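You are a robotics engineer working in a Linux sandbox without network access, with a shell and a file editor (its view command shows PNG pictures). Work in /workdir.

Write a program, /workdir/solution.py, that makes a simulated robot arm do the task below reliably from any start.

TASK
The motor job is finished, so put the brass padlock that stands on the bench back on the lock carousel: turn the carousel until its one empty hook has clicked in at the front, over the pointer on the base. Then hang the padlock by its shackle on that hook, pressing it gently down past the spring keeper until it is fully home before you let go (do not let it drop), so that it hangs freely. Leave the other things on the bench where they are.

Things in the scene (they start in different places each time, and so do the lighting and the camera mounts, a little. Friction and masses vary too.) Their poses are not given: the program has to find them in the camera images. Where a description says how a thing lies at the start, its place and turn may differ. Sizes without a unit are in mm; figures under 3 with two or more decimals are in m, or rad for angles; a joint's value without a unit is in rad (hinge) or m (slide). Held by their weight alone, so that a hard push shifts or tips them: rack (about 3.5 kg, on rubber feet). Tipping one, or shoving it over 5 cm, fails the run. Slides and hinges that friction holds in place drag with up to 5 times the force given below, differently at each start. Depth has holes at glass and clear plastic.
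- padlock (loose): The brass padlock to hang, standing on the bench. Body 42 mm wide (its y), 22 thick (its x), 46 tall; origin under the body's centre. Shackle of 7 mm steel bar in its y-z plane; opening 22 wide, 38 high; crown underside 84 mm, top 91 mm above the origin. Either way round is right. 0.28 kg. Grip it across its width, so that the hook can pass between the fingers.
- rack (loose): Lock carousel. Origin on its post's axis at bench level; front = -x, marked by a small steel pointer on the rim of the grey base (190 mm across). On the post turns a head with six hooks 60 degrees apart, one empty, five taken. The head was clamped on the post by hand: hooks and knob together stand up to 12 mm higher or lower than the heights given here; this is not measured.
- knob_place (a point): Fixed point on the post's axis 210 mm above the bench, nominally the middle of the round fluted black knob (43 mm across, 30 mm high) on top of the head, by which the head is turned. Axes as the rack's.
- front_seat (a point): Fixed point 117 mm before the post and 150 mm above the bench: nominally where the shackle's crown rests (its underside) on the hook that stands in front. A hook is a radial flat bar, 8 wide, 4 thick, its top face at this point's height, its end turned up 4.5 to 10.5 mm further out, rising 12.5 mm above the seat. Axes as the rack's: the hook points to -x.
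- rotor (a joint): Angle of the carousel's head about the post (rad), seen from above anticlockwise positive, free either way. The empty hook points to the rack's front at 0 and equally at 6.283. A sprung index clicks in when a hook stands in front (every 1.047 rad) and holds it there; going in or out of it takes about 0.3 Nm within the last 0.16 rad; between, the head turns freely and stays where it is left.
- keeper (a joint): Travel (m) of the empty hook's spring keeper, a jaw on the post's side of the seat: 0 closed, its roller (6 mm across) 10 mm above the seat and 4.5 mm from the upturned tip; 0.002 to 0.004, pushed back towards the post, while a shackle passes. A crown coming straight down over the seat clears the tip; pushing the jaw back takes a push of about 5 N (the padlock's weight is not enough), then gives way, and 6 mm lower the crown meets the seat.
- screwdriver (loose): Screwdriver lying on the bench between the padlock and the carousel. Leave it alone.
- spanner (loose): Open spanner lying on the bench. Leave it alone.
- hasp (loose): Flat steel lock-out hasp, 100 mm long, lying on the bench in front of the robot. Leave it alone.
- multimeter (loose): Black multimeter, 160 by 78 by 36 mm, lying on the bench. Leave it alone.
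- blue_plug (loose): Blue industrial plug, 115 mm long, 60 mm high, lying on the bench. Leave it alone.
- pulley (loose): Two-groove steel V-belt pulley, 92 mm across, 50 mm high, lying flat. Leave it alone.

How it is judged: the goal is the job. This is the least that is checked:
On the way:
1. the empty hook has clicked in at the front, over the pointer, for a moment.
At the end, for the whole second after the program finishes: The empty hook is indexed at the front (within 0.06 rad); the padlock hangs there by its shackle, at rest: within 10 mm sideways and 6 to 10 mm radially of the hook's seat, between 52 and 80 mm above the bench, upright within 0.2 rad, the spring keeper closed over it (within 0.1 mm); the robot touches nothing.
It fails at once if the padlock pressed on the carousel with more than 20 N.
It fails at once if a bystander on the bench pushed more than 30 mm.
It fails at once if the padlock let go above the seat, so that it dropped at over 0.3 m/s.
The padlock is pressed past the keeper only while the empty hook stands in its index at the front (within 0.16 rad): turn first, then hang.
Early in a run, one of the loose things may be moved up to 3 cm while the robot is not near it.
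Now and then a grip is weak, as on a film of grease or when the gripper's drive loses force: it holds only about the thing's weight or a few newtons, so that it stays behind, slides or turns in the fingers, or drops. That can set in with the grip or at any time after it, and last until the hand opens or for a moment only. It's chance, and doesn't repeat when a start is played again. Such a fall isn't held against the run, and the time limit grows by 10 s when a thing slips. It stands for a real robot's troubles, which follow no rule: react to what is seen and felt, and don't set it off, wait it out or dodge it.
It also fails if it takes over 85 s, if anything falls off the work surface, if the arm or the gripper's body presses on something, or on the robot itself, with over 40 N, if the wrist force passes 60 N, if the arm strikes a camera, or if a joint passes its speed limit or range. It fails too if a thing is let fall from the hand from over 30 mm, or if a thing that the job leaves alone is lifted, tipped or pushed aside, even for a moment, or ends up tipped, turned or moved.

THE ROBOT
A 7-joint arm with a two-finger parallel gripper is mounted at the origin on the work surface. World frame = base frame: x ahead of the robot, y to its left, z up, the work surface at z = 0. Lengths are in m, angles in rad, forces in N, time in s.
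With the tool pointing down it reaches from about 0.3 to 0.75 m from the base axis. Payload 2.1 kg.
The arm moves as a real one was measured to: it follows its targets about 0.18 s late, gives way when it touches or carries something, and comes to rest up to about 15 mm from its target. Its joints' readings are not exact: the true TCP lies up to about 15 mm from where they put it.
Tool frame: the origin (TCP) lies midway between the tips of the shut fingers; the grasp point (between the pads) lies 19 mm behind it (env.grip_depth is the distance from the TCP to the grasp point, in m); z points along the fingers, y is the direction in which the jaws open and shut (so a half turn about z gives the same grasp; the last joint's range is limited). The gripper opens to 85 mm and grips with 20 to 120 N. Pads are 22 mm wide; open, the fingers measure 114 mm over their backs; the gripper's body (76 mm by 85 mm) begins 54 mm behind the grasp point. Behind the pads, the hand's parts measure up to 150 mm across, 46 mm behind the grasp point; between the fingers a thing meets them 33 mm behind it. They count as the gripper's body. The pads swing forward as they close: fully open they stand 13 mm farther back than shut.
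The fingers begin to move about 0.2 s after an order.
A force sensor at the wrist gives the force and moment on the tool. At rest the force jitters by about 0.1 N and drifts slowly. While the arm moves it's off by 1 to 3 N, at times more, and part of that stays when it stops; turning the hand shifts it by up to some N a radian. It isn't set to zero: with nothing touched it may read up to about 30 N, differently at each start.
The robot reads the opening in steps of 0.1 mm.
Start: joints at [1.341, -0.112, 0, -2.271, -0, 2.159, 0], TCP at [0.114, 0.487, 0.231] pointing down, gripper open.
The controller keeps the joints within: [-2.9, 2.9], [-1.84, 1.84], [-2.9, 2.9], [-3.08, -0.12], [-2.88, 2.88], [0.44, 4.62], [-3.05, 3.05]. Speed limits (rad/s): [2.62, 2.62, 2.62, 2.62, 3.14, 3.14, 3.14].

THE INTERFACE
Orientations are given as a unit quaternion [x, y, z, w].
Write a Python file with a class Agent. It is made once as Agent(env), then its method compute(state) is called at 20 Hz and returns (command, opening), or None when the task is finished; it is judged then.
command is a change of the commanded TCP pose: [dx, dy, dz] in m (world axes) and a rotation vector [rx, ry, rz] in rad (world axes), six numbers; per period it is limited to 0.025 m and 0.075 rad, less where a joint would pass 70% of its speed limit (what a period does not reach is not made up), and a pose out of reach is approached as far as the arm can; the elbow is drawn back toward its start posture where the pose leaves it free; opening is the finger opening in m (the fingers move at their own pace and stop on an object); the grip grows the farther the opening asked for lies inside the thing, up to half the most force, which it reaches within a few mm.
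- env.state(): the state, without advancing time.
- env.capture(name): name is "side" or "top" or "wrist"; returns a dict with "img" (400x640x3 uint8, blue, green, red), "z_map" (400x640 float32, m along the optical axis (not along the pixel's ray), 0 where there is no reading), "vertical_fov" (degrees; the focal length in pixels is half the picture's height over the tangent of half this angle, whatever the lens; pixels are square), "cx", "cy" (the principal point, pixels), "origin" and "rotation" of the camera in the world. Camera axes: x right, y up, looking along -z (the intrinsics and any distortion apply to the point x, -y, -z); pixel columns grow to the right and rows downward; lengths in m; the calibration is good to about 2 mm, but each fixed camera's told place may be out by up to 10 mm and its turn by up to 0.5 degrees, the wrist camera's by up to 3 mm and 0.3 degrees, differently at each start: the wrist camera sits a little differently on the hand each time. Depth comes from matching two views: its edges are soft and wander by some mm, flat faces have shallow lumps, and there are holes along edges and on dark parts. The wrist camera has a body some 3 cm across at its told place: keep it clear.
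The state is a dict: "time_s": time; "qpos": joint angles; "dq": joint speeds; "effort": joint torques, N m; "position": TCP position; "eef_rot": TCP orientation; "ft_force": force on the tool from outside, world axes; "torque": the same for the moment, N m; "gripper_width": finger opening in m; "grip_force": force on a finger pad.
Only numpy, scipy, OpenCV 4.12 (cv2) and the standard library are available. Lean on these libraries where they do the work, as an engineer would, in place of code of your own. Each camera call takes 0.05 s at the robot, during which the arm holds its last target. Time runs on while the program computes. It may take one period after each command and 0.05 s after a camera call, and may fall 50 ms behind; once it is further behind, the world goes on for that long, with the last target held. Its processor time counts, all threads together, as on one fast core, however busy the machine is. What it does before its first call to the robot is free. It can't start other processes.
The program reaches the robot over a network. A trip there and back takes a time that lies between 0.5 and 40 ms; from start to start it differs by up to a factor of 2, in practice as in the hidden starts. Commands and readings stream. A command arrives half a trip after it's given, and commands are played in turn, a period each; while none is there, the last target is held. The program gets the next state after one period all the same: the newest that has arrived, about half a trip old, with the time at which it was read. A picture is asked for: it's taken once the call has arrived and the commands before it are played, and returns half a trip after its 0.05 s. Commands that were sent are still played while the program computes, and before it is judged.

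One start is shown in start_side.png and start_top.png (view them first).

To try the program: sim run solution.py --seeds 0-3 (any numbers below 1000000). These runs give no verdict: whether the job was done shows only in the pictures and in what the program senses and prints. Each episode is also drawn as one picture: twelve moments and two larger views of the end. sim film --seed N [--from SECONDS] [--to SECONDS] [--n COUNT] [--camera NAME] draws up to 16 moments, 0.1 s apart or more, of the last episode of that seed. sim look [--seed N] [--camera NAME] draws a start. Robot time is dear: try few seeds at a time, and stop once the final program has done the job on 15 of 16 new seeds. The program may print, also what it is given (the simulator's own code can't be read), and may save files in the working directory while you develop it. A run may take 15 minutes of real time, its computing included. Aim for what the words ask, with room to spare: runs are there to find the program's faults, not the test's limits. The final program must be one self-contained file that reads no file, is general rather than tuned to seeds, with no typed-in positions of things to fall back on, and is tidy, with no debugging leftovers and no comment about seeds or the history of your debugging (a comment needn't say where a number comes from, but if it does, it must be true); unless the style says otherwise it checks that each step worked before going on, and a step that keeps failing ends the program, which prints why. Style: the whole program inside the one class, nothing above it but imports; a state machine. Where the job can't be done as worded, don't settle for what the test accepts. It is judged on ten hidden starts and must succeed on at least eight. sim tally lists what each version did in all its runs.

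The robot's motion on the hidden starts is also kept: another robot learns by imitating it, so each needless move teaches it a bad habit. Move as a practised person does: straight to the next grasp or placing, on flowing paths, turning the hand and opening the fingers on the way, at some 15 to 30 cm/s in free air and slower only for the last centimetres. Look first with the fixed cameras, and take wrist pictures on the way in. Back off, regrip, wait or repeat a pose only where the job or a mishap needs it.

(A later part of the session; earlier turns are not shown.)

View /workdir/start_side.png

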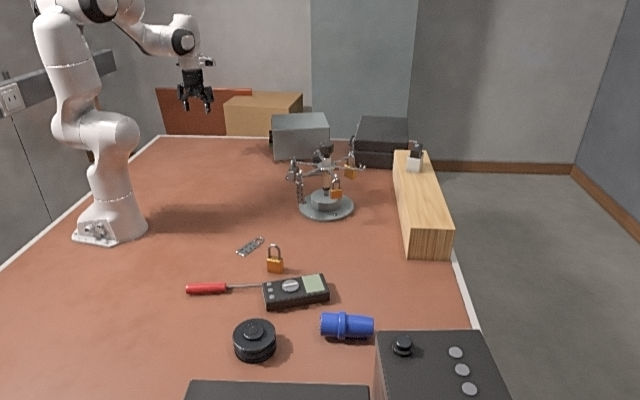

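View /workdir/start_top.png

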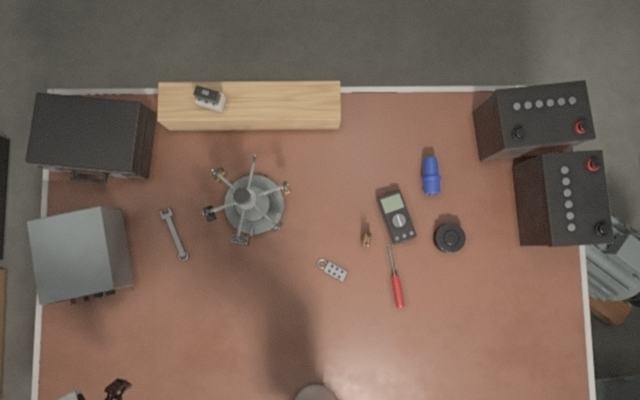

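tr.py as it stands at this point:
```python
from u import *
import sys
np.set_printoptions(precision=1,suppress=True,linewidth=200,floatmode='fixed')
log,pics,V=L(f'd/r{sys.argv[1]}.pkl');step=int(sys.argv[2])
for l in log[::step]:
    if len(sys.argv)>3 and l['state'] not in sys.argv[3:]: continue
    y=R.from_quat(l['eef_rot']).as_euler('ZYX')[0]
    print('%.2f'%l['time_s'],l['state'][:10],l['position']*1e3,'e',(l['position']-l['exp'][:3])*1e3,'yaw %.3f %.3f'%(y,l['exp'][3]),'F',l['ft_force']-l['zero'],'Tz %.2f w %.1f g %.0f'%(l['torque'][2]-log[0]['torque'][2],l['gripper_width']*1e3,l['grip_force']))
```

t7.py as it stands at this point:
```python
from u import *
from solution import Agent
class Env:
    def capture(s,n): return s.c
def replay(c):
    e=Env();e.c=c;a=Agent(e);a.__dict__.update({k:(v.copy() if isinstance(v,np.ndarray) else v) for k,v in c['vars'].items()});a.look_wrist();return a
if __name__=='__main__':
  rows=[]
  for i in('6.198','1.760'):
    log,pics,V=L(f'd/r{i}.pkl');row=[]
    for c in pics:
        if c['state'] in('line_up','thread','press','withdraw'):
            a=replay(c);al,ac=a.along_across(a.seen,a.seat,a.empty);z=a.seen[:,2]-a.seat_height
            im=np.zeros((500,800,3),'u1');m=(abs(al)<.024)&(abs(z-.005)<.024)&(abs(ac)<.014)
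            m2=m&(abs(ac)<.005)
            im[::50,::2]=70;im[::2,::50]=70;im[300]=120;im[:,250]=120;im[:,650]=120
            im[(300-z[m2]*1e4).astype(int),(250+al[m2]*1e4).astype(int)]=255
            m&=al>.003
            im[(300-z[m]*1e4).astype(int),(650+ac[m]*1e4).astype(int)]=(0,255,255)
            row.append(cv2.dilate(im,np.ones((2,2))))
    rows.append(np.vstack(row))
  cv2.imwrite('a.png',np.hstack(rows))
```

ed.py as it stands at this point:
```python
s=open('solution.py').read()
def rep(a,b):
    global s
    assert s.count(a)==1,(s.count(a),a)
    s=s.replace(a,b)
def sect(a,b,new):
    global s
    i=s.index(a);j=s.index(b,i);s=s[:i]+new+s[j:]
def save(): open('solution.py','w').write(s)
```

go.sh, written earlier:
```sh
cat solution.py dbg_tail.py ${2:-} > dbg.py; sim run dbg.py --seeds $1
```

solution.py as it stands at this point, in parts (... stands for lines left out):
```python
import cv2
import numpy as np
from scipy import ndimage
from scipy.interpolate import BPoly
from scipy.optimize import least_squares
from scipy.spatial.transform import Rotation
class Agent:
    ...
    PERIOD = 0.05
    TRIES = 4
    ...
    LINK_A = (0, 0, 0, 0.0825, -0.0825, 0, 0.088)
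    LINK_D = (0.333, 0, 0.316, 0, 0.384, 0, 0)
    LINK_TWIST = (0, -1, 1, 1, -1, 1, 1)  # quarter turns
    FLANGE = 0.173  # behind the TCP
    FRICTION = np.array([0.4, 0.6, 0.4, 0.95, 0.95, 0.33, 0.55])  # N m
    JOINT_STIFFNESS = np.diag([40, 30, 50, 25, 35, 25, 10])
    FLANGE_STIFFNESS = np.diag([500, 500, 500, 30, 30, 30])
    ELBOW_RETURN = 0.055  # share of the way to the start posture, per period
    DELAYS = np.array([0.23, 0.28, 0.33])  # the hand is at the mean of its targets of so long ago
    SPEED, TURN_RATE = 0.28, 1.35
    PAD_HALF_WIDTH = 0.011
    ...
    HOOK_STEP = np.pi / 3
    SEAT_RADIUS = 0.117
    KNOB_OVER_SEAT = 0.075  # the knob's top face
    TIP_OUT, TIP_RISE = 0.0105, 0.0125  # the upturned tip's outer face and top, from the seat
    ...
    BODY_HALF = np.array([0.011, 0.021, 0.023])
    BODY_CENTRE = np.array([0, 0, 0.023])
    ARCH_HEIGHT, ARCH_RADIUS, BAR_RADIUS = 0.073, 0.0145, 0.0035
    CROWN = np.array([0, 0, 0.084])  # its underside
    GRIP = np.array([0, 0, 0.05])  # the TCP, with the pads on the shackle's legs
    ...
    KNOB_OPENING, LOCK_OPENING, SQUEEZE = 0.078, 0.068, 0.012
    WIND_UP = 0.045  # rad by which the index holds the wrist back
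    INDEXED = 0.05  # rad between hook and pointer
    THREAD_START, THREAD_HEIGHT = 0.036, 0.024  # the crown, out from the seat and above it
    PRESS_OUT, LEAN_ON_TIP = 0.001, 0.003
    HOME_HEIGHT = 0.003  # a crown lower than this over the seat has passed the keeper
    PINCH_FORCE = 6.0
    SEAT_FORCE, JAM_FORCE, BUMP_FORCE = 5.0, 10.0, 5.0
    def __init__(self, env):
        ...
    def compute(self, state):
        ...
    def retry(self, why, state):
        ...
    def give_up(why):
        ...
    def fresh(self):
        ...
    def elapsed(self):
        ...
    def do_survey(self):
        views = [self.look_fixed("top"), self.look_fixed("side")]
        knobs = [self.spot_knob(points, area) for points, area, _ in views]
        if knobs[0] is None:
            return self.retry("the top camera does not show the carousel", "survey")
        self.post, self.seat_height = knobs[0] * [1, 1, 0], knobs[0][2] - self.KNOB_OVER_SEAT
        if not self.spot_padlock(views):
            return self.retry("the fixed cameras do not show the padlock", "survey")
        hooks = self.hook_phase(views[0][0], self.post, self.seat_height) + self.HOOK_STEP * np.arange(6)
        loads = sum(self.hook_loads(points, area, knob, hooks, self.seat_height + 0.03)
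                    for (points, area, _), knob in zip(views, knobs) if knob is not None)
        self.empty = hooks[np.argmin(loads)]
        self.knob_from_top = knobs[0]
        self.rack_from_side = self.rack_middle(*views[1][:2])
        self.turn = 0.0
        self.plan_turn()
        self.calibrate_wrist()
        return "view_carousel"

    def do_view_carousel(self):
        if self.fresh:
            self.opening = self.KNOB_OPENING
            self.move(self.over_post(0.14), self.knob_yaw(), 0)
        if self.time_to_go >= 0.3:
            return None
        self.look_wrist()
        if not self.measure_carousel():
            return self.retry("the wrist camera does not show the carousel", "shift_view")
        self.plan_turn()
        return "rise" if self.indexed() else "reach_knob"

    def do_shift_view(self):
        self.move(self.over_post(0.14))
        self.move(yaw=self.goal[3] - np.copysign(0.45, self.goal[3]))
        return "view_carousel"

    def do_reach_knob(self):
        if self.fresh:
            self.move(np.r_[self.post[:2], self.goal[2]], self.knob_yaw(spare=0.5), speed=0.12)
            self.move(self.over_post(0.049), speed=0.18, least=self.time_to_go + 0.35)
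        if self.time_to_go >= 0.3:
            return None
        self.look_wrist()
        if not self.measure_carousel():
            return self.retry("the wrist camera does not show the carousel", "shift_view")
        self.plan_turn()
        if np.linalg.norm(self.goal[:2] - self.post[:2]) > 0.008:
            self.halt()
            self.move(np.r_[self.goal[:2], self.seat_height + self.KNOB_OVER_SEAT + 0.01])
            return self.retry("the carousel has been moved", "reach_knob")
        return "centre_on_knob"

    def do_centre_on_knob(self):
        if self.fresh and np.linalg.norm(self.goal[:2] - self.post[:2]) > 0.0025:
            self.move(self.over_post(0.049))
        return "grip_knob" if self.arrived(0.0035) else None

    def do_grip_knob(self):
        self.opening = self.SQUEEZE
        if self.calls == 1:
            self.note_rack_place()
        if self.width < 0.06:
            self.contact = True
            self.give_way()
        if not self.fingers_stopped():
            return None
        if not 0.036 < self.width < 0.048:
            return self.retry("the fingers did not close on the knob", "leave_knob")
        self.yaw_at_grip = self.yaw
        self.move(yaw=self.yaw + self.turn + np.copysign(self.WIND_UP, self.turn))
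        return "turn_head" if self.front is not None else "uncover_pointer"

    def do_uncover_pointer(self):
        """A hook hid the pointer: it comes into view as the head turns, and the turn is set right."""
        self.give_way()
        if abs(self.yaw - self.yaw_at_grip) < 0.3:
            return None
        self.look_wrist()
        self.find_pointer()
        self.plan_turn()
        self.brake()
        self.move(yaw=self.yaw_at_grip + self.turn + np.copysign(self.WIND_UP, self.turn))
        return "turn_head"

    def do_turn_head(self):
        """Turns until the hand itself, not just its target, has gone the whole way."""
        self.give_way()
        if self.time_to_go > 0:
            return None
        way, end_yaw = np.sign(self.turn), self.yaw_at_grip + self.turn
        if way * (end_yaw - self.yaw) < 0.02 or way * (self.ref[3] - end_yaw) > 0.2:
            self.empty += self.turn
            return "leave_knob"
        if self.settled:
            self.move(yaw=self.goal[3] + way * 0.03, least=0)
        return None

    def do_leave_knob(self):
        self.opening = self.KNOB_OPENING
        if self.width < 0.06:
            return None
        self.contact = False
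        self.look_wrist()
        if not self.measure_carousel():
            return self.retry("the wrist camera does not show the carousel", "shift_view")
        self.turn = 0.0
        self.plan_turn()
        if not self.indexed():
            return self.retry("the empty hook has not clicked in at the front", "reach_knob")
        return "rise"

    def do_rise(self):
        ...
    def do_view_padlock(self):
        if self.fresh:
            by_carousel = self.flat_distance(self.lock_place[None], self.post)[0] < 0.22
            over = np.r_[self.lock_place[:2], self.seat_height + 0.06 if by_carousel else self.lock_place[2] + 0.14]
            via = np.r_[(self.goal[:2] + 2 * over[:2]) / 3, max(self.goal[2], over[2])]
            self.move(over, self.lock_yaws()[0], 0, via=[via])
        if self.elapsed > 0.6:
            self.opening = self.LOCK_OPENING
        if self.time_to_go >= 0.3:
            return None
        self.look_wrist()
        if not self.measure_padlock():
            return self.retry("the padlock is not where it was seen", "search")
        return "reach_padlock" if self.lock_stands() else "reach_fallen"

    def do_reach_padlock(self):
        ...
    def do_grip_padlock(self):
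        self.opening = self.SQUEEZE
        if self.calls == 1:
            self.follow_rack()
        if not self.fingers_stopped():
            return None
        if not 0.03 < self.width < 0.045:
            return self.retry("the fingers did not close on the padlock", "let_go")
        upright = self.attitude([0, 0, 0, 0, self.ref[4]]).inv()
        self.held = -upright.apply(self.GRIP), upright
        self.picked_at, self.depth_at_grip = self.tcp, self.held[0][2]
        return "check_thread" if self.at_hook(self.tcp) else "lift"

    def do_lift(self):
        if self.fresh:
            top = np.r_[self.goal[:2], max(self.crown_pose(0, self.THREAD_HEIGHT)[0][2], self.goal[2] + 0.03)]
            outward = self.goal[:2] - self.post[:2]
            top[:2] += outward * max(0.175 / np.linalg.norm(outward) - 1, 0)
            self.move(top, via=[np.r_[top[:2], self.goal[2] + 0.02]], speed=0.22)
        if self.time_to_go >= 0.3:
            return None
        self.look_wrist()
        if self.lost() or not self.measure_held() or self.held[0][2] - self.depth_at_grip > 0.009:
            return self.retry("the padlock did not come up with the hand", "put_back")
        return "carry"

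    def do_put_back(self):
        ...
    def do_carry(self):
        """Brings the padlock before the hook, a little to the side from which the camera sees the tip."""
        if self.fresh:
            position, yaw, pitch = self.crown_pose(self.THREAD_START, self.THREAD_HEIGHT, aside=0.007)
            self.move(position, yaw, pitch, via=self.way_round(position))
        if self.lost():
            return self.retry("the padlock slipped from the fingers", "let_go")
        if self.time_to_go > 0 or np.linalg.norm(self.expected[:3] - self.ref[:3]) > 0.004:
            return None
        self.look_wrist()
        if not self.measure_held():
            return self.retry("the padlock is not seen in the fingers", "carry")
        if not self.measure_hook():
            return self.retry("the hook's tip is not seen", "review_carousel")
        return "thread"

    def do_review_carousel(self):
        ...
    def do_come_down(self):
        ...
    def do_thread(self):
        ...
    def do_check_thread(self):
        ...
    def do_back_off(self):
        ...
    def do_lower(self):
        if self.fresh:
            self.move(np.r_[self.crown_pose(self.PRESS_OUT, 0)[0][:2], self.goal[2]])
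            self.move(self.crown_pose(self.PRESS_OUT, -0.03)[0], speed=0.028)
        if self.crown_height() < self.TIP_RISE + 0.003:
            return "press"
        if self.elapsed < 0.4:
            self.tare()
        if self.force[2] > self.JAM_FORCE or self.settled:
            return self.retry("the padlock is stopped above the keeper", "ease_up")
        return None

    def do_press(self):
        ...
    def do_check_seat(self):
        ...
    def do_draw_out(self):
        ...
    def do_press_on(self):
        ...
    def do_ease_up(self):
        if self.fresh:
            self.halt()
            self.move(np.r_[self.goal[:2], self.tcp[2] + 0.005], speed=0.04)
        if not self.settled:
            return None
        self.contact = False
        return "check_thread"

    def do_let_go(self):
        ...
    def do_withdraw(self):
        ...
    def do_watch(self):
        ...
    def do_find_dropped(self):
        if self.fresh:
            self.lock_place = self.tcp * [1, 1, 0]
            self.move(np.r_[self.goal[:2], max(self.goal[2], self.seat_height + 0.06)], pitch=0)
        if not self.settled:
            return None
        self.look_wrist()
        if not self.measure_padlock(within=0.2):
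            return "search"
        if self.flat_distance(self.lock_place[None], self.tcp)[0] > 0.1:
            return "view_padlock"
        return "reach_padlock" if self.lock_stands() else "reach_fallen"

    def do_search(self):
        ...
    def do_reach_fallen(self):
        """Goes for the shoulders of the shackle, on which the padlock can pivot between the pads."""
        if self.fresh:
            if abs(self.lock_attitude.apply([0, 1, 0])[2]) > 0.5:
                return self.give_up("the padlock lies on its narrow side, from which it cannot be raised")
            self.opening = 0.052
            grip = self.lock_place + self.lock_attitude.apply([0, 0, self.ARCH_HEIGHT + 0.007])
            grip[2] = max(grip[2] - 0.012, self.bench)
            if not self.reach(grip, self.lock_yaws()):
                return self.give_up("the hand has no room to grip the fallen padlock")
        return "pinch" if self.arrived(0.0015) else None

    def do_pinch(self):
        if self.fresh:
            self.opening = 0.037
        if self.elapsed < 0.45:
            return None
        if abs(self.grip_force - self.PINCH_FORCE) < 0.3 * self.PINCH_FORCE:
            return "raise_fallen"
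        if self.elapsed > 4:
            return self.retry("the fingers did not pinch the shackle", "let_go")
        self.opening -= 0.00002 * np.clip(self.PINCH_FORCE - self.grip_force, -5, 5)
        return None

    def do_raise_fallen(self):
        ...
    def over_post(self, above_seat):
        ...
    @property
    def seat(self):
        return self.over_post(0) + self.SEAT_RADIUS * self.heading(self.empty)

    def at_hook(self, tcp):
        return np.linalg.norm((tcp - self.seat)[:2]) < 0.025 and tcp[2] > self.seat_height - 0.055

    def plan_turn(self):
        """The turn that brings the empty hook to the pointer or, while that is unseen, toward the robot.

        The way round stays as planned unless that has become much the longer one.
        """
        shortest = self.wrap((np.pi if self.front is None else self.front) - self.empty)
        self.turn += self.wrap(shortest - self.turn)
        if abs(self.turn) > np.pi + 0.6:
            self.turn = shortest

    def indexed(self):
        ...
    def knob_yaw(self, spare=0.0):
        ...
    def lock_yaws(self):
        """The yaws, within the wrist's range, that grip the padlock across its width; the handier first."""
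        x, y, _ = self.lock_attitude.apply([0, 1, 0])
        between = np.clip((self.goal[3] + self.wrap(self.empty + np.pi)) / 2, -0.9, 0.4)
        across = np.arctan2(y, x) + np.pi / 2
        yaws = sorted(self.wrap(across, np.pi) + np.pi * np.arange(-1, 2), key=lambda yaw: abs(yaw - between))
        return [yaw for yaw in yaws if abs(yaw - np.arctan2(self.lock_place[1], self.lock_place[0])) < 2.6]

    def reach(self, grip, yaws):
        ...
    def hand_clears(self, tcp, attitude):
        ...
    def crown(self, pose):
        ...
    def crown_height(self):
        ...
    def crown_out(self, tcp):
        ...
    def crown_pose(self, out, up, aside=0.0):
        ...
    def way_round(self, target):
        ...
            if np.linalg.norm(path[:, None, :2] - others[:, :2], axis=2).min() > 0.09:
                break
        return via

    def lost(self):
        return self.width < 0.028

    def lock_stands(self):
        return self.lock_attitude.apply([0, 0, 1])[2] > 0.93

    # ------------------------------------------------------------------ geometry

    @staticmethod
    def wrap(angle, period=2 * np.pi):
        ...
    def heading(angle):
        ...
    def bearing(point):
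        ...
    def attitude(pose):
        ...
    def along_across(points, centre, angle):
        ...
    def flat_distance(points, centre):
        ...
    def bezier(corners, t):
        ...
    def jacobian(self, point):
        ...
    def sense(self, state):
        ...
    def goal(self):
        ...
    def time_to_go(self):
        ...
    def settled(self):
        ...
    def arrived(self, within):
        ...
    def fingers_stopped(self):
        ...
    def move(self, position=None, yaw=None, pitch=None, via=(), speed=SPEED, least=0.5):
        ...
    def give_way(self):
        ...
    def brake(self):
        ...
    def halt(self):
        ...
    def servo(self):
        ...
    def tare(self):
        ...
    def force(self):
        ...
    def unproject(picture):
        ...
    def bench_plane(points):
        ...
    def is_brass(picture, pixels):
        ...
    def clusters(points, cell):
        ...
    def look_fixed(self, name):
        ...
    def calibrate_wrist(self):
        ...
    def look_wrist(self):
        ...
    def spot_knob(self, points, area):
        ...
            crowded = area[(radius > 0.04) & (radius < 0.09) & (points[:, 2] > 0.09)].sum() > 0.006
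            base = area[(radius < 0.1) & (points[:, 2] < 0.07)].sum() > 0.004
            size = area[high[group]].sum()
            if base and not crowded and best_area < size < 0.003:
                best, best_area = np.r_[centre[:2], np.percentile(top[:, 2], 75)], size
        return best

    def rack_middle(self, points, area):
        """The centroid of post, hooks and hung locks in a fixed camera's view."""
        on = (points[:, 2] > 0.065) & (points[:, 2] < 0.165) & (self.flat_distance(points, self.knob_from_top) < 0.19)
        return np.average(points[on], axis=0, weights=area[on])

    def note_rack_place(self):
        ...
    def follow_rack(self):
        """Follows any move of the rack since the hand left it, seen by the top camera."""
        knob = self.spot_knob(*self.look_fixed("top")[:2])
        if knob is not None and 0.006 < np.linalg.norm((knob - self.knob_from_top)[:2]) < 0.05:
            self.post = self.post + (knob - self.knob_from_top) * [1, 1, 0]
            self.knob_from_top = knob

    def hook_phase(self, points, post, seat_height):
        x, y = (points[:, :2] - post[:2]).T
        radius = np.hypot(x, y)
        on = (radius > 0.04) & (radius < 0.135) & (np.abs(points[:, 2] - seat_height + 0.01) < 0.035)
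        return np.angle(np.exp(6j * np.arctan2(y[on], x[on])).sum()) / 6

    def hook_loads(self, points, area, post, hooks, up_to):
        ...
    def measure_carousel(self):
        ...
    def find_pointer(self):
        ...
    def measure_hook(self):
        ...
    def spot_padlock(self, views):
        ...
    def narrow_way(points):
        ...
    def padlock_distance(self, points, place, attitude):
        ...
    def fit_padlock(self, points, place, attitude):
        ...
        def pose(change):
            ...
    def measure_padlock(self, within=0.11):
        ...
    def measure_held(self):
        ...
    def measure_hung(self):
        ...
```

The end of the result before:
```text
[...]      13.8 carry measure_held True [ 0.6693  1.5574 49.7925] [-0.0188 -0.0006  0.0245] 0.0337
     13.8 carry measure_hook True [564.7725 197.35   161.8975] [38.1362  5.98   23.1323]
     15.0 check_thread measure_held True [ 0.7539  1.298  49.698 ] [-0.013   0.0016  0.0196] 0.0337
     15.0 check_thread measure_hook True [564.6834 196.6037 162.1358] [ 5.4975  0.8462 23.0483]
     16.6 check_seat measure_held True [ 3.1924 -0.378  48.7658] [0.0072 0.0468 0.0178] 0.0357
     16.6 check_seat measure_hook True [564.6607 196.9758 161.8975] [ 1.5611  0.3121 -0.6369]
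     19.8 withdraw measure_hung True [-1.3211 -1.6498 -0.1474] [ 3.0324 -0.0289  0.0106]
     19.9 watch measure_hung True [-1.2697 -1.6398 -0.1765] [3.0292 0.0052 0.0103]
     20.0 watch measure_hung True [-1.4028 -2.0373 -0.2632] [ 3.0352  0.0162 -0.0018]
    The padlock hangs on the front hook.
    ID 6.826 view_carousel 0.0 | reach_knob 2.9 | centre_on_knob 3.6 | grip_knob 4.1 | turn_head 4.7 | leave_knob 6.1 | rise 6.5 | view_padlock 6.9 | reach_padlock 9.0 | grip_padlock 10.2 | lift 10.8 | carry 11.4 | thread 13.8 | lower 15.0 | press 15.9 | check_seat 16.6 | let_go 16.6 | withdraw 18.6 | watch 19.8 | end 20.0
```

```bash
cd /workdir; python3 tr.py 7.676 1 centre_on_knob grip_knob | head -24;  python3 tr.py 7.676 3 turn_head | head -24; python3 - <<'E'
from t7 import *
import glob
for f in sorted(glob.glob('d/r*.pkl')):
    log,pics,V=L(f)
    if 'lock_place' not in V: continue
    e=Env();a=Agent(e);a.sense(log[0]);e.c=pics[0];v=a.look_fixed('top');k=a.spot_knob(*v[:2]);e.c=pics[1];w=a.look_fixed('side');a.spot_padlock([v,w])
    P=[(round(c['t'],1),c['vars']['post']) for c in pics if 'vars' in c];Lk=[c['vars']['lock_place'] for c in pics if 'vars' in c and c['state']=='lift']
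    print(f,'rack',((P[1][1]-k)[:2]*1e3).round(),'then',((P[3][1]-P[1][1])[:2]*1e3).round(),'lock',((Lk[0]-a.lock_place)[:2]*1e3).round())
E
```

```text
3.51 centre_on_ [575.7  61.3 259.3] e [-0.6 -1.4  0.9] yaw -1.301 -1.301 F [ 8.9  6.4 -3.0] Tz 0.15 w 78.0 g 0
3.63 centre_on_ [576.4  61.6 236.0] e [-0.2 -0.6 -0.8] yaw -1.303 -1.301 F [ 7.0  7.1 -5.3] Tz 0.14 w 78.0 g 0
3.68 centre_on_ [576.3  61.9 228.0] e [-0.3 -0.4 -1.3] yaw -1.303 -1.301 F [ 8.0  7.2 -5.1] Tz 0.15 w 78.0 g 0
3.73 centre_on_ [576.2  62.1 221.7] e [-0.4 -0.2 -2.1] yaw -1.303 -1.301 F [ 8.2  6.4 -4.3] Tz 0.15 w 78.0 g 0
3.78 centre_on_ [576.3  62.3 216.9] e [-0.4 -0.0 -3.2] yaw -1.303 -1.301 F [ 8.4  7.0 -4.2] Tz 0.15 w 78.0 g 0
3.83 centre_on_ [576.3  62.4 213.5] e [-0.3  0.1 -4.3] yaw -1.303 -1.301 F [ 8.2  7.3 -4.3] Tz 0.16 w 78.0 g 0
3.88 centre_on_ [576.4  62.3 211.3] e [-0.3  0.0 -4.1] yaw -1.303 -1.301 F [ 8.0  7.1 -4.0] Tz 0.15 w 78.0 g 0
3.93 centre_on_ [576.3  62.1 210.1] e [-0.3 -0.1 -3.0] yaw -1.304 -1.301 F [ 7.7  7.2 -3.7] Tz 0.16 w 78.0 g 0
3.98 grip_knob [576.5  61.9 209.7] e [-0.1 -0.4 -1.8] yaw -1.304 -1.301 F [ 7.6  6.9 -3.4] Tz 0.15 w 78.0 g 0
4.03 grip_knob [576.8  61.6 209.7] e [ 0.2 -0.6 -1.1] yaw -1.305 -1.301 F [ 7.8  6.7 -3.0] Tz 0.15 w 78.0 g 0
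4.17 grip_knob [577.1  61.3 209.6] e [ 0.5 -0.9 -0.9] yaw -1.306 -1.301 F [ 7.9  6.8 -3.4] Tz 0.15 w 78.0 g 0
4.22 grip_knob [577.1  61.4 209.6] e [ 0.5 -0.9 -1.0] yaw -1.306 -1.301 F [ 8.1  6.7 -3.3] Tz 0.15 w 78.0 g 0
4.27 grip_knob [577.2  61.5 209.5] e [ 0.5 -0.8 -1.0] yaw -1.306 -1.301 F [ 7.7  6.9 -3.1] Tz 0.15 w 72.3 g 0
4.32 grip_knob [576.8  61.6 209.5] e [ 0.2 -0.7 -1.0] yaw -1.306 -1.301 F [3.3 5.3 2.2] Tz 0.20 w 65.3 g 3
4.37 grip_knob [574.2  61.0 210.5] e [-2.4 -1.2 -0.1] yaw -1.306 -1.301 F [-4.3  3.3  7.4] Tz 0.31 w 58.1 g 7
4.42 grip_knob [570.1  59.8 211.7] e [-6.5 -2.4  1.2] yaw -1.307 -1.301 F [-3.1  4.0  2.3] Tz 0.28 w 50.6 g 6
4.47 grip_knob [566.8  58.8 212.9] e [-9.8 -3.4  2.4] yaw -1.309 -1.301 F [-4.3  3.8  4.2] Tz 0.27 w 42.9 g 7
4.52 grip_knob [565.3  58.5 213.3] e [-11.4  -3.8   2.8] yaw -1.309 -1.301 F [0.1 5.3 2.9] Tz 0.30 w 40.9 g 64
4.57 grip_knob [565.5  58.7 213.3] e [-11.0  -3.6   2.8] yaw -1.309 -1.301 F [0.9 4.4 2.6] Tz 0.28 w 40.9 g 64
8.85 centre_on_ [567.0  65.7 211.0] e [-0.4  5.2  0.3] yaw 1.688 1.696 F [ 7.6  5.9 -3.5] Tz 0.05 w 78.0 g 0
8.98 centre_on_ [567.3  63.0 210.7] e [ 0.0  3.8 -0.0] yaw 1.688 1.696 F [ 8.1  6.0 -3.6] Tz 0.06 w 78.0 g 0
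9.03 centre_on_ [567.4  62.5 210.7] e [ 0.1  3.4 -0.1] yaw 1.688 1.696 F [ 7.9  6.0 -3.5] Tz 0.06 w 78.0 g 0
9.08 centre_on_ [567.4  62.4 210.7] e [ 0.1  3.2 -0.1] yaw 1.688 1.696 F [ 7.8  5.8 -3.5] Tz 0.06 w 78.0 g 0
9.13 centre_on_ [567.4  62.4 210.7] e [ 0.1  3.2 -0.1] yaw 1.689 1.696 F [ 8.0  6.2 -3.4] Tz 0.06 w 78.0 g 0
4.67 turn_head [565.4  58.6 213.3] e [-10.3  -3.3   2.8] yaw -1.309 -1.301 F [1.8 4.4 1.2] Tz 0.31 w 40.9 g 64
4.82 turn_head [565.1  58.6 213.3] e [-7.2 -2.1  2.8] yaw -1.309 -1.301 F [3.4 4.8 0.6] Tz 0.28 w 40.9 g 64
4.97 turn_head [564.8  58.6 213.3] e [-4.3 -1.2  2.7] yaw -1.299 -1.294 F [4.4 5.1 0.6] Tz 0.07 w 40.9 g 64
5.12 turn_head [564.9  58.6 213.3] e [-2.6 -0.7  2.7] yaw -1.241 -1.243 F [6.6 5.1 0.8] Tz 0.01 w 40.9 g 64
5.27 turn_head [565.5  58.9 213.3] e [-1.0 -0.2  2.7] yaw -1.117 -1.119 F [ 7.1  4.7 -0.4] Tz -0.05 w 40.9 g 64
5.42 turn_head [566.2  59.2 213.3] e [0.3 0.4 2.8] yaw -0.944 -0.936 F [ 8.7  4.8 -0.9] Tz -0.10 w 40.9 g 63
5.57 turn_head [567.1  59.8 213.4] e [1.4 0.9 2.8] yaw -0.750 -0.734 F [11.3  5.8 -1.6] Tz -0.16 w 40.9 g 63
5.72 turn_head [568.0  60.3 213.4] e [2.1 1.3 2.9] yaw -0.554 -0.532 F [ 9.7  6.8 -1.9] Tz -0.77 w 40.9 g 63
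5.87 turn_head [568.8  61.3 213.5] e [2.6 2.1 3.0] yaw -0.356 -0.329 F [ 9.4  8.0 -2.2] Tz -0.48 w 40.9 g 63
6.02 turn_head [569.8  63.0 213.6] e [2.9 3.3 3.1] yaw -0.145 -0.127 F [ 9.4  7.1 -2.8] Tz -0.24 w 40.9 g 63
6.17 turn_head [570.4  64.5 213.7] e [2.8 4.2 3.1] yaw 0.062 0.076 F [ 9.5  8.1 -4.3] Tz -0.25 w 40.9 g 63
6.32 turn_head [570.8  66.2 213.7] e [2.4 5.0 3.2] yaw 0.266 0.278 F [ 7.3  8.0 -3.8] Tz -0.26 w 40.9 g 63
6.47 turn_head [570.8  67.6 213.6] e [1.6 5.2 3.1] yaw 0.466 0.481 F [ 4.3  7.4 -0.6] Tz -1.11 w 40.9 g 64
6.62 turn_head [570.6  69.1 213.6] e [0.9 5.3 3.1] yaw 0.658 0.683 F [2.9 6.9 0.3] Tz -1.12 w 40.9 g 64
6.77 turn_head [570.4  71.0 213.7] e [0.2 5.9 3.2] yaw 0.866 0.886 F [ 1.8  6.7 -0.4] Tz -0.24 w 40.9 g 64
6.92 turn_head [570.0  72.1 213.9] e [-0.4  5.6  3.4] yaw 1.072 1.088 F [0.5 6.0 0.8] Tz -0.23 w 40.9 g 64
7.07 turn_head [568.8  73.2 214.0] e [-1.6  5.1  3.4] yaw 1.272 1.290 F [-0.2  5.2  0.4] Tz -0.19 w 40.9 g 64
7.22 turn_head [567.6  73.8 214.0] e [-2.6  4.2  3.4] yaw 1.446 1.475 F [-0.2  4.9  1.3] Tz -0.13 w 40.9 g 64
7.37 turn_head [567.6  70.9 213.7] e [-2.2 -0.1  3.2] yaw 1.548 1.603 F [ 3.2  3.6 -2.1] Tz -0.59 w 40.9 g 63
7.52 turn_head [567.9  69.1 213.7] e [-1.1 -2.9  3.2] yaw 1.596 1.658 F [ 3.4  2.9 -2.9] Tz -0.72 w 40.9 g 63
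7.67 turn_head [568.1  68.7 213.7] e [-0.3 -3.2  3.1] yaw 1.610 1.666 F [ 3.6  3.2 -2.6] Tz -0.80 w 40.9 g 63
9.78 turn_head [566.7  62.2 211.0] e [-0.5  3.0  0.2] yaw 1.691 1.696 F [ 7.8  6.2 -2.8] Tz -0.06 w 41.2 g 63
9.93 turn_head [566.7  62.2 211.0] e [-0.6  2.0  0.2] yaw 1.691 1.696 F [ 7.6  6.2 -2.9] Tz -0.07 w 41.2 g 63
10.08 turn_head [566.7  62.2 211.0] e [-0.4  1.1  0.2] yaw 1.699 1.702 F [ 8.1  5.5 -3.0] Tz -0.45 w 41.2 g 63
d/r0.253.pkl rack [9. 7.] then [1. 1.] lock [23.  3.]
d/r0.464.pkl rack [10. 27.] then [ 1. -1.] lock [ -0. -10.]
d/r14.004.pkl rack [13. -3.] then [1. 1.] lock [3. 2.]
d/r2.695.pkl rack [6. 1.] then [-0.  0.] lock [ -6. -37.]
d/r2.704.pkl rack [ 7. -0.] then [0. 1.] lock [ 30. -22.]
d/r3.021.pkl rack [ -2. -10.] then [ 14. -21.] lock [ -1. -14.]
d/r3.327.pkl rack [31.  9.] then [ 1. -2.] lock [ 2. -5.]
d/r4.008.pkl rack [13. -1.] then [-14.   9.] lock [ 13. -12.]
d/r4.904.pkl rack [ 8. -6.] then [-0.  1.] lock [27. -7.]
d/r5.615.pkl rack [7. 8.] then [1. 1.] lock [-13.   0.]
d/r6.179.pkl rack [-1. -1.] then [ 1. -2.] lock [-14.   7.]
d/r6.187.pkl rack [10.  1.] then [ 1. -2.] lock [ -9. -13.]
d/r6.826.pkl rack [17.  8.] then [ 0. -0.] lock [18. 27.]
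d/r7.676.pkl rack [ 8. -9.] then [-9. -3.] lock [  7. -15.]
d/r9.288.pkl rack [17.  4.] then [ 1. -1.] lock [ 20. -32.]
```

```bash
cd /workdir; python3 - <<'E'
from ed import *
rep('''        self.knob_from_top = knobs[0]
        self.rack_from_side = self.rack_middle(*views[1][:2])
''','')
rep("        if self.calls == 1:\n            self.follow_rack()\n","")
sect("    def rack_middle(","    def hook_phase(","")
sect("    def do_reach_knob","    def do_uncover_pointer",'''    def do_reach_knob(self):
        if self.fresh:
            self.move(np.r_[self.post[:2], self.goal[2]], self.knob_yaw(spare=0.5), speed=0.12)
            self.move(self.over_post(self.KNOB_GRIP), speed=0.18, least=self.time_to_go + 0.35)
        if self.time_to_go >= 0.3:
            return None
        if not self.read_carousel():
            return self.retry("the wrist camera does not show the carousel", "shift_view")
        if self.off_post(self.goal) > 0.008:
            self.halt()
            self.move(np.r_[self.goal[:2], self.seat_height + self.KNOB_OVER_SEAT + 0.01])
            return self.retry("the carousel has been moved", "reach_knob")
        return "centre_on_knob"

    def do_centre_on_knob(self):
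        if self.fresh and self.off_post(self.goal) > 0.0025:
            self.move(self.over_post(self.KNOB_GRIP), speed=0.1)
        if self.time_to_go > 0 or np.linalg.norm(self.expected[:3] - self.ref[:3]) > 0.005:
            return None
        if not self.read_carousel():
            return self.retry("the wrist camera does not show the carousel", "shift_view")
        if self.off_post(self.goal) > 0.005:
            return self.retry("the carousel has been moved", "centre_on_knob")
        return "grip_knob"

    def do_grip_knob(self):
        if self.opening != self.SQUEEZE:
            if self.arrived(0.0035):
                self.opening, self.since = self.SQUEEZE, self.now
            return None
        if self.width < 0.06:
            self.contact = True
            self.give_way()
        if not self.fingers_stopped():
            return None
        if not 0.036 < self.width < 0.048 or (self.read_carousel() and self.off_post(self.tcp) > 0.005):
            return self.retry("the fingers did not close squarely on the knob", "leave_knob")
        self.yaw_at_grip = self.yaw
        self.move(yaw=self.yaw + self.turn + np.copysign(self.WIND_UP, self.turn))
        return "turn_head" if self.front is not None else "uncover_pointer"

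''')
rep('''        self.look_wrist()
        if not self.measure_carousel():
            return self.retry("the wrist camera does not show the carousel", "shift_view")
        self.plan_turn()
        return "rise"''','''        if not self.read_carousel():
            return self.retry("the wrist camera does not show the carousel", "shift_view")
        return "rise"''')
rep('''        self.contact = False
        self.look_wrist()
        if not self.measure_carousel():
            return self.retry("the wrist camera does not show the carousel", "shift_view")
        self.turn = 0.0
        self.plan_turn()
''','''        self.contact = False
        if not self.read_carousel():
            return self.retry("the wrist camera does not show the carousel", "shift_view")
''')
rep('''            self.empty += self.turn
            return "leave_knob"''','''            self.empty, self.turn = self.empty + self.turn, 0.0
            return "leave_knob"''')
rep('''    def plan_turn(''','''    def off_post(self, point):
        return np.linalg.norm(point[:2] - self.post[:2])

    def read_carousel(self):
        self.look_wrist()
        seen = self.measure_carousel()
        self.plan_turn()
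        return seen

    def plan_turn(''')
rep('''        self.look_wrist()
        if not self.measure_carousel():
            return self.retry("the wrist camera does not show the carousel", "review_carousel")
        if abs(self.wrap(self.front - self.empty)) > 2 * self.INDEXED:''','''        if not self.read_carousel():
            return self.retry("the wrist camera does not show the carousel", "review_carousel")
        if not self.indexed():''')
rep("self.flat_distance(self.lock_place[None], self.post)[0] < 0.22","self.off_post(self.lock_place) < 0.22")
rep("self.flat_distance(self.lock_place[None], self.tcp)[0] > 0.1","np.linalg.norm((self.lock_place - self.tcp)[:2]) > 0.1")
rep("    WIND_UP =","    KNOB_GRIP = 0.049  # the TCP, above the seat\n    WIND_UP =")
rep("self.depth_at_grip > 0.009","self.depth_at_grip > 0.011")
rep('''            return self.retry("the hook's tip is not seen", "review_carousel")
''','''            return self.retry("the hook's tip is not seen", "review_carousel")
        if np.linalg.norm(self.crown_pose(self.THREAD_START, self.THREAD_HEIGHT)[0] - self.goal[:3]) > 0.013:
            return self.retry("the shackle is not before the hook", "carry")
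''')
rep('''            self.move(np.r_[self.crown_pose(self.PRESS_OUT, 0)[0][:2], self.goal[2]])
            self.move(self.crown_pose(self.PRESS_OUT, -0.03)[0], speed=0.028)
''','''            self.move(*self.crown_pose(self.PRESS_OUT, self.crown(self.goal)[2] - self.seat_height))
            self.move(*self.crown_pose(self.PRESS_OUT, -0.03), speed=0.028)
        if self.lost():
            return self.retry("the padlock slipped from the fingers", "let_go")
''')
rep('''            if abs(self.lock_attitude.apply([0, 1, 0])[2]) > 0.5:
                return self.give_up("the padlock lies on its narrow side, from which it cannot be raised")
''','''            if self.lock_on_edge():
                return "reach_beside"
''')
rep('''    def do_pinch(self):''','''    def do_reach_beside(self):
        """A padlock on its narrow side is first pushed over onto a face, toward where there is more room."""
        if self.fresh:
            self.opening = 0.0
            centre = self.lock_place + self.lock_attitude.apply(self.BODY_CENTRE)
            face = self.lock_attitude.apply([1, 0, 0]) * [1, 1, 0]
            others = self.seen[self.seen_clear]
            others = others[self.padlock_distance(others, self.lock_place, self.lock_attitude) > 0.006]
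            self.push = min((face, -face), key=lambda way: np.sum(self.flat_distance(others, centre + 0.05 * way) < 0.05))
            if not self.reach(centre - 0.032 * self.push + [0, 0, 0.013], self.lock_yaws()):
                return self.give_up("the hand has no room beside the fallen padlock")
        return "push_over" if self.arrived(0.003) else None

    def do_push_over(self):
        if self.fresh:
            self.move(self.goal[:3] + 0.036 * self.push, speed=0.05)
        return self.retry("the padlock lay on its narrow side", "find_dropped") if self.settled else None

    def do_pinch(self):''')
rep('''        x, y, _ = self.lock_attitude.apply([0, 1, 0])
''','''        x, y, _ = self.lock_attitude.apply([0, 0, 1] if self.lock_on_edge() else [0, 1, 0])
''')
rep('''    def lock_stands(self):''','''    def lock_on_edge(self):
        return abs(self.lock_attitude.apply([0, 1, 0])[2]) > 0.7

    def lock_stands(self):''')
rep('''            self.lock_place = self.tcp * [1, 1, 0]
''','''            self.opening, self.lock_place = self.LOCK_OPENING, self.tcp * [1, 1, 0]
''')
save()
s=open('dbg_tail.py').read();open('dbg_tail.py','w').write(s[:s.index('def _fr')])
E
cat > t.sh <<'E'
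(cat drop.py | sed "s/0.045/$5/"; echo "STATE,AT,DUR='$2',$3,$4") > d1.py; echo "=== $*"; bash go.sh $1 d1.py | grep -v -e "^1 run" -e measure_held -e spot_pad
E
bash t.sh 12 thread 0.0 0.2 0.045; bash t.sh 14 press 0.0 0.6 0.045; bash t.sh 17 carry 1.7 0.2 0.040
```

```text
=== 12 thread 0.0 0.2 0.045
seed 12: ran (38.28 s)
  peaks (forces smoothed over 0.04 s; joint_speed as a share of its limit): {'wrist_N': 5.75, 'joint_speed': 0.45}
  printed:
     2.2 view_carousel measure_carousel True [0.5277 0.2806] 0.1462 2.964 -1.4149
     3.0 reach_knob measure_carousel True [0.5277 0.2796] 0.1462 2.959 -1.412
     3.4 centre_on_knob measure_carousel True [0.528  0.2802] 0.1462 2.954 -1.4115
     4.2 grip_knob measure_carousel True [0.5279 0.2801] 0.1462 2.959 -1.4113
     7.1 leave_knob measure_carousel True [0.5275 0.2813] 0.1462 2.969 2.9437
     10.1 view_padlock measure_padlock True [ 0.5899 -0.3411  0.0098] [2.5466 0.0023 0.0017]
     15.9 carry measure_hook True [413.833  309.3188 154.6666] [37.8289  4.7976 21.8047]
    Trying again: the padlock slipped from the fingers
     18.1 withdraw measure_hung False [ 175.9923 -650.1999  -60.916 ] [2.5466 0.0023 0.0017]
    Trying again: the padlock is not on the hook
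     18.7 find_dropped measure_padlock True [0.3734 0.3059 0.0091] [3.0418 0.0035 0.0042]
     22.2 carry measure_hook False [413.833  309.3188 154.6666] [44.6969 -0.2994 23.7505]
    Trying again: the hook's tip is not seen
     24.3 review_carousel measure_carousel True [0.5261 0.2807] 0.1461 2.964 2.9611
     27.1 carry measure_hook False [411.0328 301.7476 157.9762] [42.8903 -4.3254 25.8925]
    Trying again: the hook's tip is not seen
     29.1 review_carousel measure_carousel True [0.5258 0.2806] 0.146 2.959 2.9611
     32.0 carry measure_hook False [410.7368 301.5757 157.9255] [42.5119 -3.9154 27.1906]
    Trying again: the hook's tip is not seen
     34.0 review_carousel measure_carousel True [0.5258 0.2806] 0.1461 2.954 2.9621
     36.9 carry measure_hook False [410.7251 301.4629 158.0031] [42.4364 -4.3709 27.3276]
    Giving up: the hook's tip is not seen
    ID 4.904 view_carousel 0.0 | reach_knob 2.2 | centre_on_knob 3.0 | grip_knob 3.4 | turn_head 4.2 | leave_knob 6.7 | rise 7.1 | view_padlock 7.5 | reach_padlock 10.1 | grip_padlock 11.3 | lift 11.9 | carry 12.5 | thread 15.9 | let_go 16.7 | withdraw 17.2 | find_dropped 18.1 | reach_padlock 18.7 | grip_padlock 20.4 | lift 21.0 | carry 21.6 | review_carousel 22.2 | come_down 24.3 | carry 26.5 | review_carousel 27.1 | come_down 29.1 | carry 31.4 | review_carousel 32.0 | come_down 34.0 | carry 36.3 | end 36.9
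seed 12 drawn, picture: /workdir/pics/film_30_12.png
=== 14 press 0.0 0.6 0.045
seed 14: ran (30.15 s)
  peaks (forces smoothed over 0.04 s; joint_speed as a share of its limit): {'wrist_N': 14.73, 'joint_speed': 0.45}
  printed:
     2.8 view_carousel measure_carousel True [0.5766 0.0623] 0.1531 -2.904 0.4502
     3.5 reach_knob measure_carousel True [0.5768 0.0615] 0.1532 -2.899 0.4545
     3.9 centre_on_knob measure_carousel True [0.5773 0.0621] 0.1532 -2.894 0.455
     4.6 grip_knob measure_carousel True [0.5628 0.0666] 0.1532 -2.899 0.4535
    Trying again: the fingers did not close squarely on the knob
     5.1 leave_knob measure_carousel True [0.5627 0.0666] 0.1532 -2.894 0.4553
    Trying again: the empty hook has not clicked in at the front
     5.8 reach_knob measure_carousel True [0.5627 0.0668] 0.1532 -2.894 0.4535
     6.1 centre_on_knob measure_carousel True [0.5625 0.0668] 0.1533 -2.894 0.4532
     6.8 grip_knob measure_carousel True [0.5627 0.0669] 0.1532 -2.889 0.4534
     10.4 leave_knob measure_carousel True [0.5631 0.0651] 0.1532 -2.914 -2.8806
     12.2 view_padlock measure_padlock True [ 0.6354 -0.1952  0.0088] [-1.6957 -0.0028 -0.01  ]
     16.7 carry measure_hook True [449.3668  39.7209 160.4127] [43.6211  5.0785 25.3549]
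     18.0 check_thread measure_hook True [449.9535  39.1352 160.7931] [ 4.1838 -1.4969 22.9073]
     19.9 check_seat measure_hook True [449.7876  39.6632 157.0759] [0.7809 1.1708 7.7215]
    Trying again: the padlock gives way in the fingers
     20.9 check_seat measure_hook True [449.7429  39.6322 153.3402] [0.7228 0.9616 6.3428]
    Trying again: the padlock gives way in the fingers
     21.8 check_seat measure_hook True [449.5873  39.8199 153.121 ] [0.3304 1.6918 6.3848]
    Trying again: the shackle jams over the keeper
     22.8 check_thread measure_hook True [449.8209  39.9132 153.6052] [-0.302   1.2144  6.463 ]
     24.1 check_seat measure_hook True [449.5612  39.7596 152.9909] [-1.4552  0.7522  6.5909]
    Trying again: the shackle jams over the keeper
     25.1 check_thread measure_hook True [449.7811  39.8947 153.3611] [-2.2314  1.1315  6.8163]
     26.4 check_seat measure_hook True [449.7255  39.8371 152.7683] [-1.9763  0.922   6.7829]
    Trying again: the shackle jams over the keeper
     27.5 check_thread measure_hook True [449.718   39.8118 153.4115] [-2.6751  0.7428  6.6136]
     28.8 check_seat measure_hook True [449.6504  39.86   152.6145] [-2.4212  1.0511  6.9421]
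    Giving up: the shackle jams over the keeper
    ID 7.676 view_carousel 0.0 | reach_knob 2.8 | centre_on_knob 3.5 | grip_knob 3.9 | leave_knob 4.6 | reach_knob 5.1 | centre_on_knob 5.8 | grip_knob 6.1 | turn_head 6.8 | leave_knob 10.0 | rise 10.4 | view_padlock 10.8 | reach_padlock 12.2 | grip_padlock 13.4 | lift 14.1 | carry 14.7 | thread 16.7 | lower 18.0 | press 18.9 | check_seat 19.9 | press 19.9 | check_seat 20.9 | press 20.9 | check_seat 21.8 | ease_up 21.8 | press 22.8 | check_seat 24.0 | ease_up 24.1 | press 25.1 | check_seat 26.3 | ease_up 26.4 | press 27.5 | check_seat 28.7 | end 28.8
seed 14 drawn, picture: /workdir/pics/film_31_14.png
=== 17 carry 1.7 0.2 0.040
seed 17: ran (40.75 s, 0.47 s of it while the program computed)
  peaks (forces smoothed over 0.04 s; joint_speed as a share of its limit): {'wrist_N': 6.6, 'joint_speed': 0.45}
  printed:
     2.4 view_carousel measure_carousel True [0.5633 0.2169] 0.1435 3.0741 -0.59
     3.2 reach_knob measure_carousel True [0.5634 0.2154] 0.1435 3.0741 -0.5903
     3.5 centre_on_knob measure_carousel True [0.5782 0.232 ] 0.1435 3.0641 -0.588
    Trying again: the carousel has been moved
     4.2 centre_on_knob measure_carousel True [0.5784 0.2316] 0.1435 3.059 -0.5865
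     5.0 grip_knob measure_carousel True [0.5788 0.2315] 0.1435 3.054 -0.5897
     8.1 leave_knob measure_carousel True [0.5794 0.2335] 0.1435 3.0891 3.0581
     10.6 view_padlock measure_padlock True [ 0.5125 -0.2282  0.0078] [ 2.7952 -0.0067  0.001 ]
    Trying again: the padlock did not come up with the hand
     14.2 find_dropped measure_padlock True [ 0.5109 -0.2257  0.0082] [-2.1192  0.0027  0.0066]
    Trying again: the padlock slipped from the fingers
     21.0 find_dropped measure_padlock True [0.4096 0.1739 0.0285] [0.0744 0.006  1.5659]
    Trying again: the padlock lay on its narrow side
     26.9 find_dropped measure_padlock True [0.3864 0.1716 0.0284] [0.0722 0.0023 1.5689]
    Trying again: the padlock lay on its narrow side
     31.5 find_dropped measure_padlock True [0.4099 0.1747 0.0282] [0.0763 0.0218 1.567 ]
    Trying again: the padlock lay on its narrow side
     36.1 find_dropped measure_padlock True [0.3901 0.1739 0.0284] [0.0693 0.0118 1.5668]
    Giving up: the padlock lay on its narrow side
    ID 15.547 view_carousel 0.0 | reach_knob 2.4 | centre_on_knob 3.2 | grip_knob 4.2 | turn_head 5.0 | leave_knob 7.7 | rise 8.1 | view_padlock 8.5 | reach_padlock 10.6 | grip_padlock 11.8 | lift 12.4 | let_go 12.9 | find_dropped 13.5 | reach_padlock 14.2 | grip_padlock 16.4 | lift 17.0 | carry 17.5 | let_go 19.8 | find_dropped 20.3 | reach_beside 21.0 | push_over 24.2 | find_dropped 25.6 | reach_beside 26.9 | push_over 28.8 | find_dropped 30.2 | reach_beside 31.5 | push_over 33.4 | find_dropped 34.8 | reach_beside 36.1 | push_over 38.1 | end 39.4
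seed 17 drawn, picture: /workdir/pics/film_32_17.png
```

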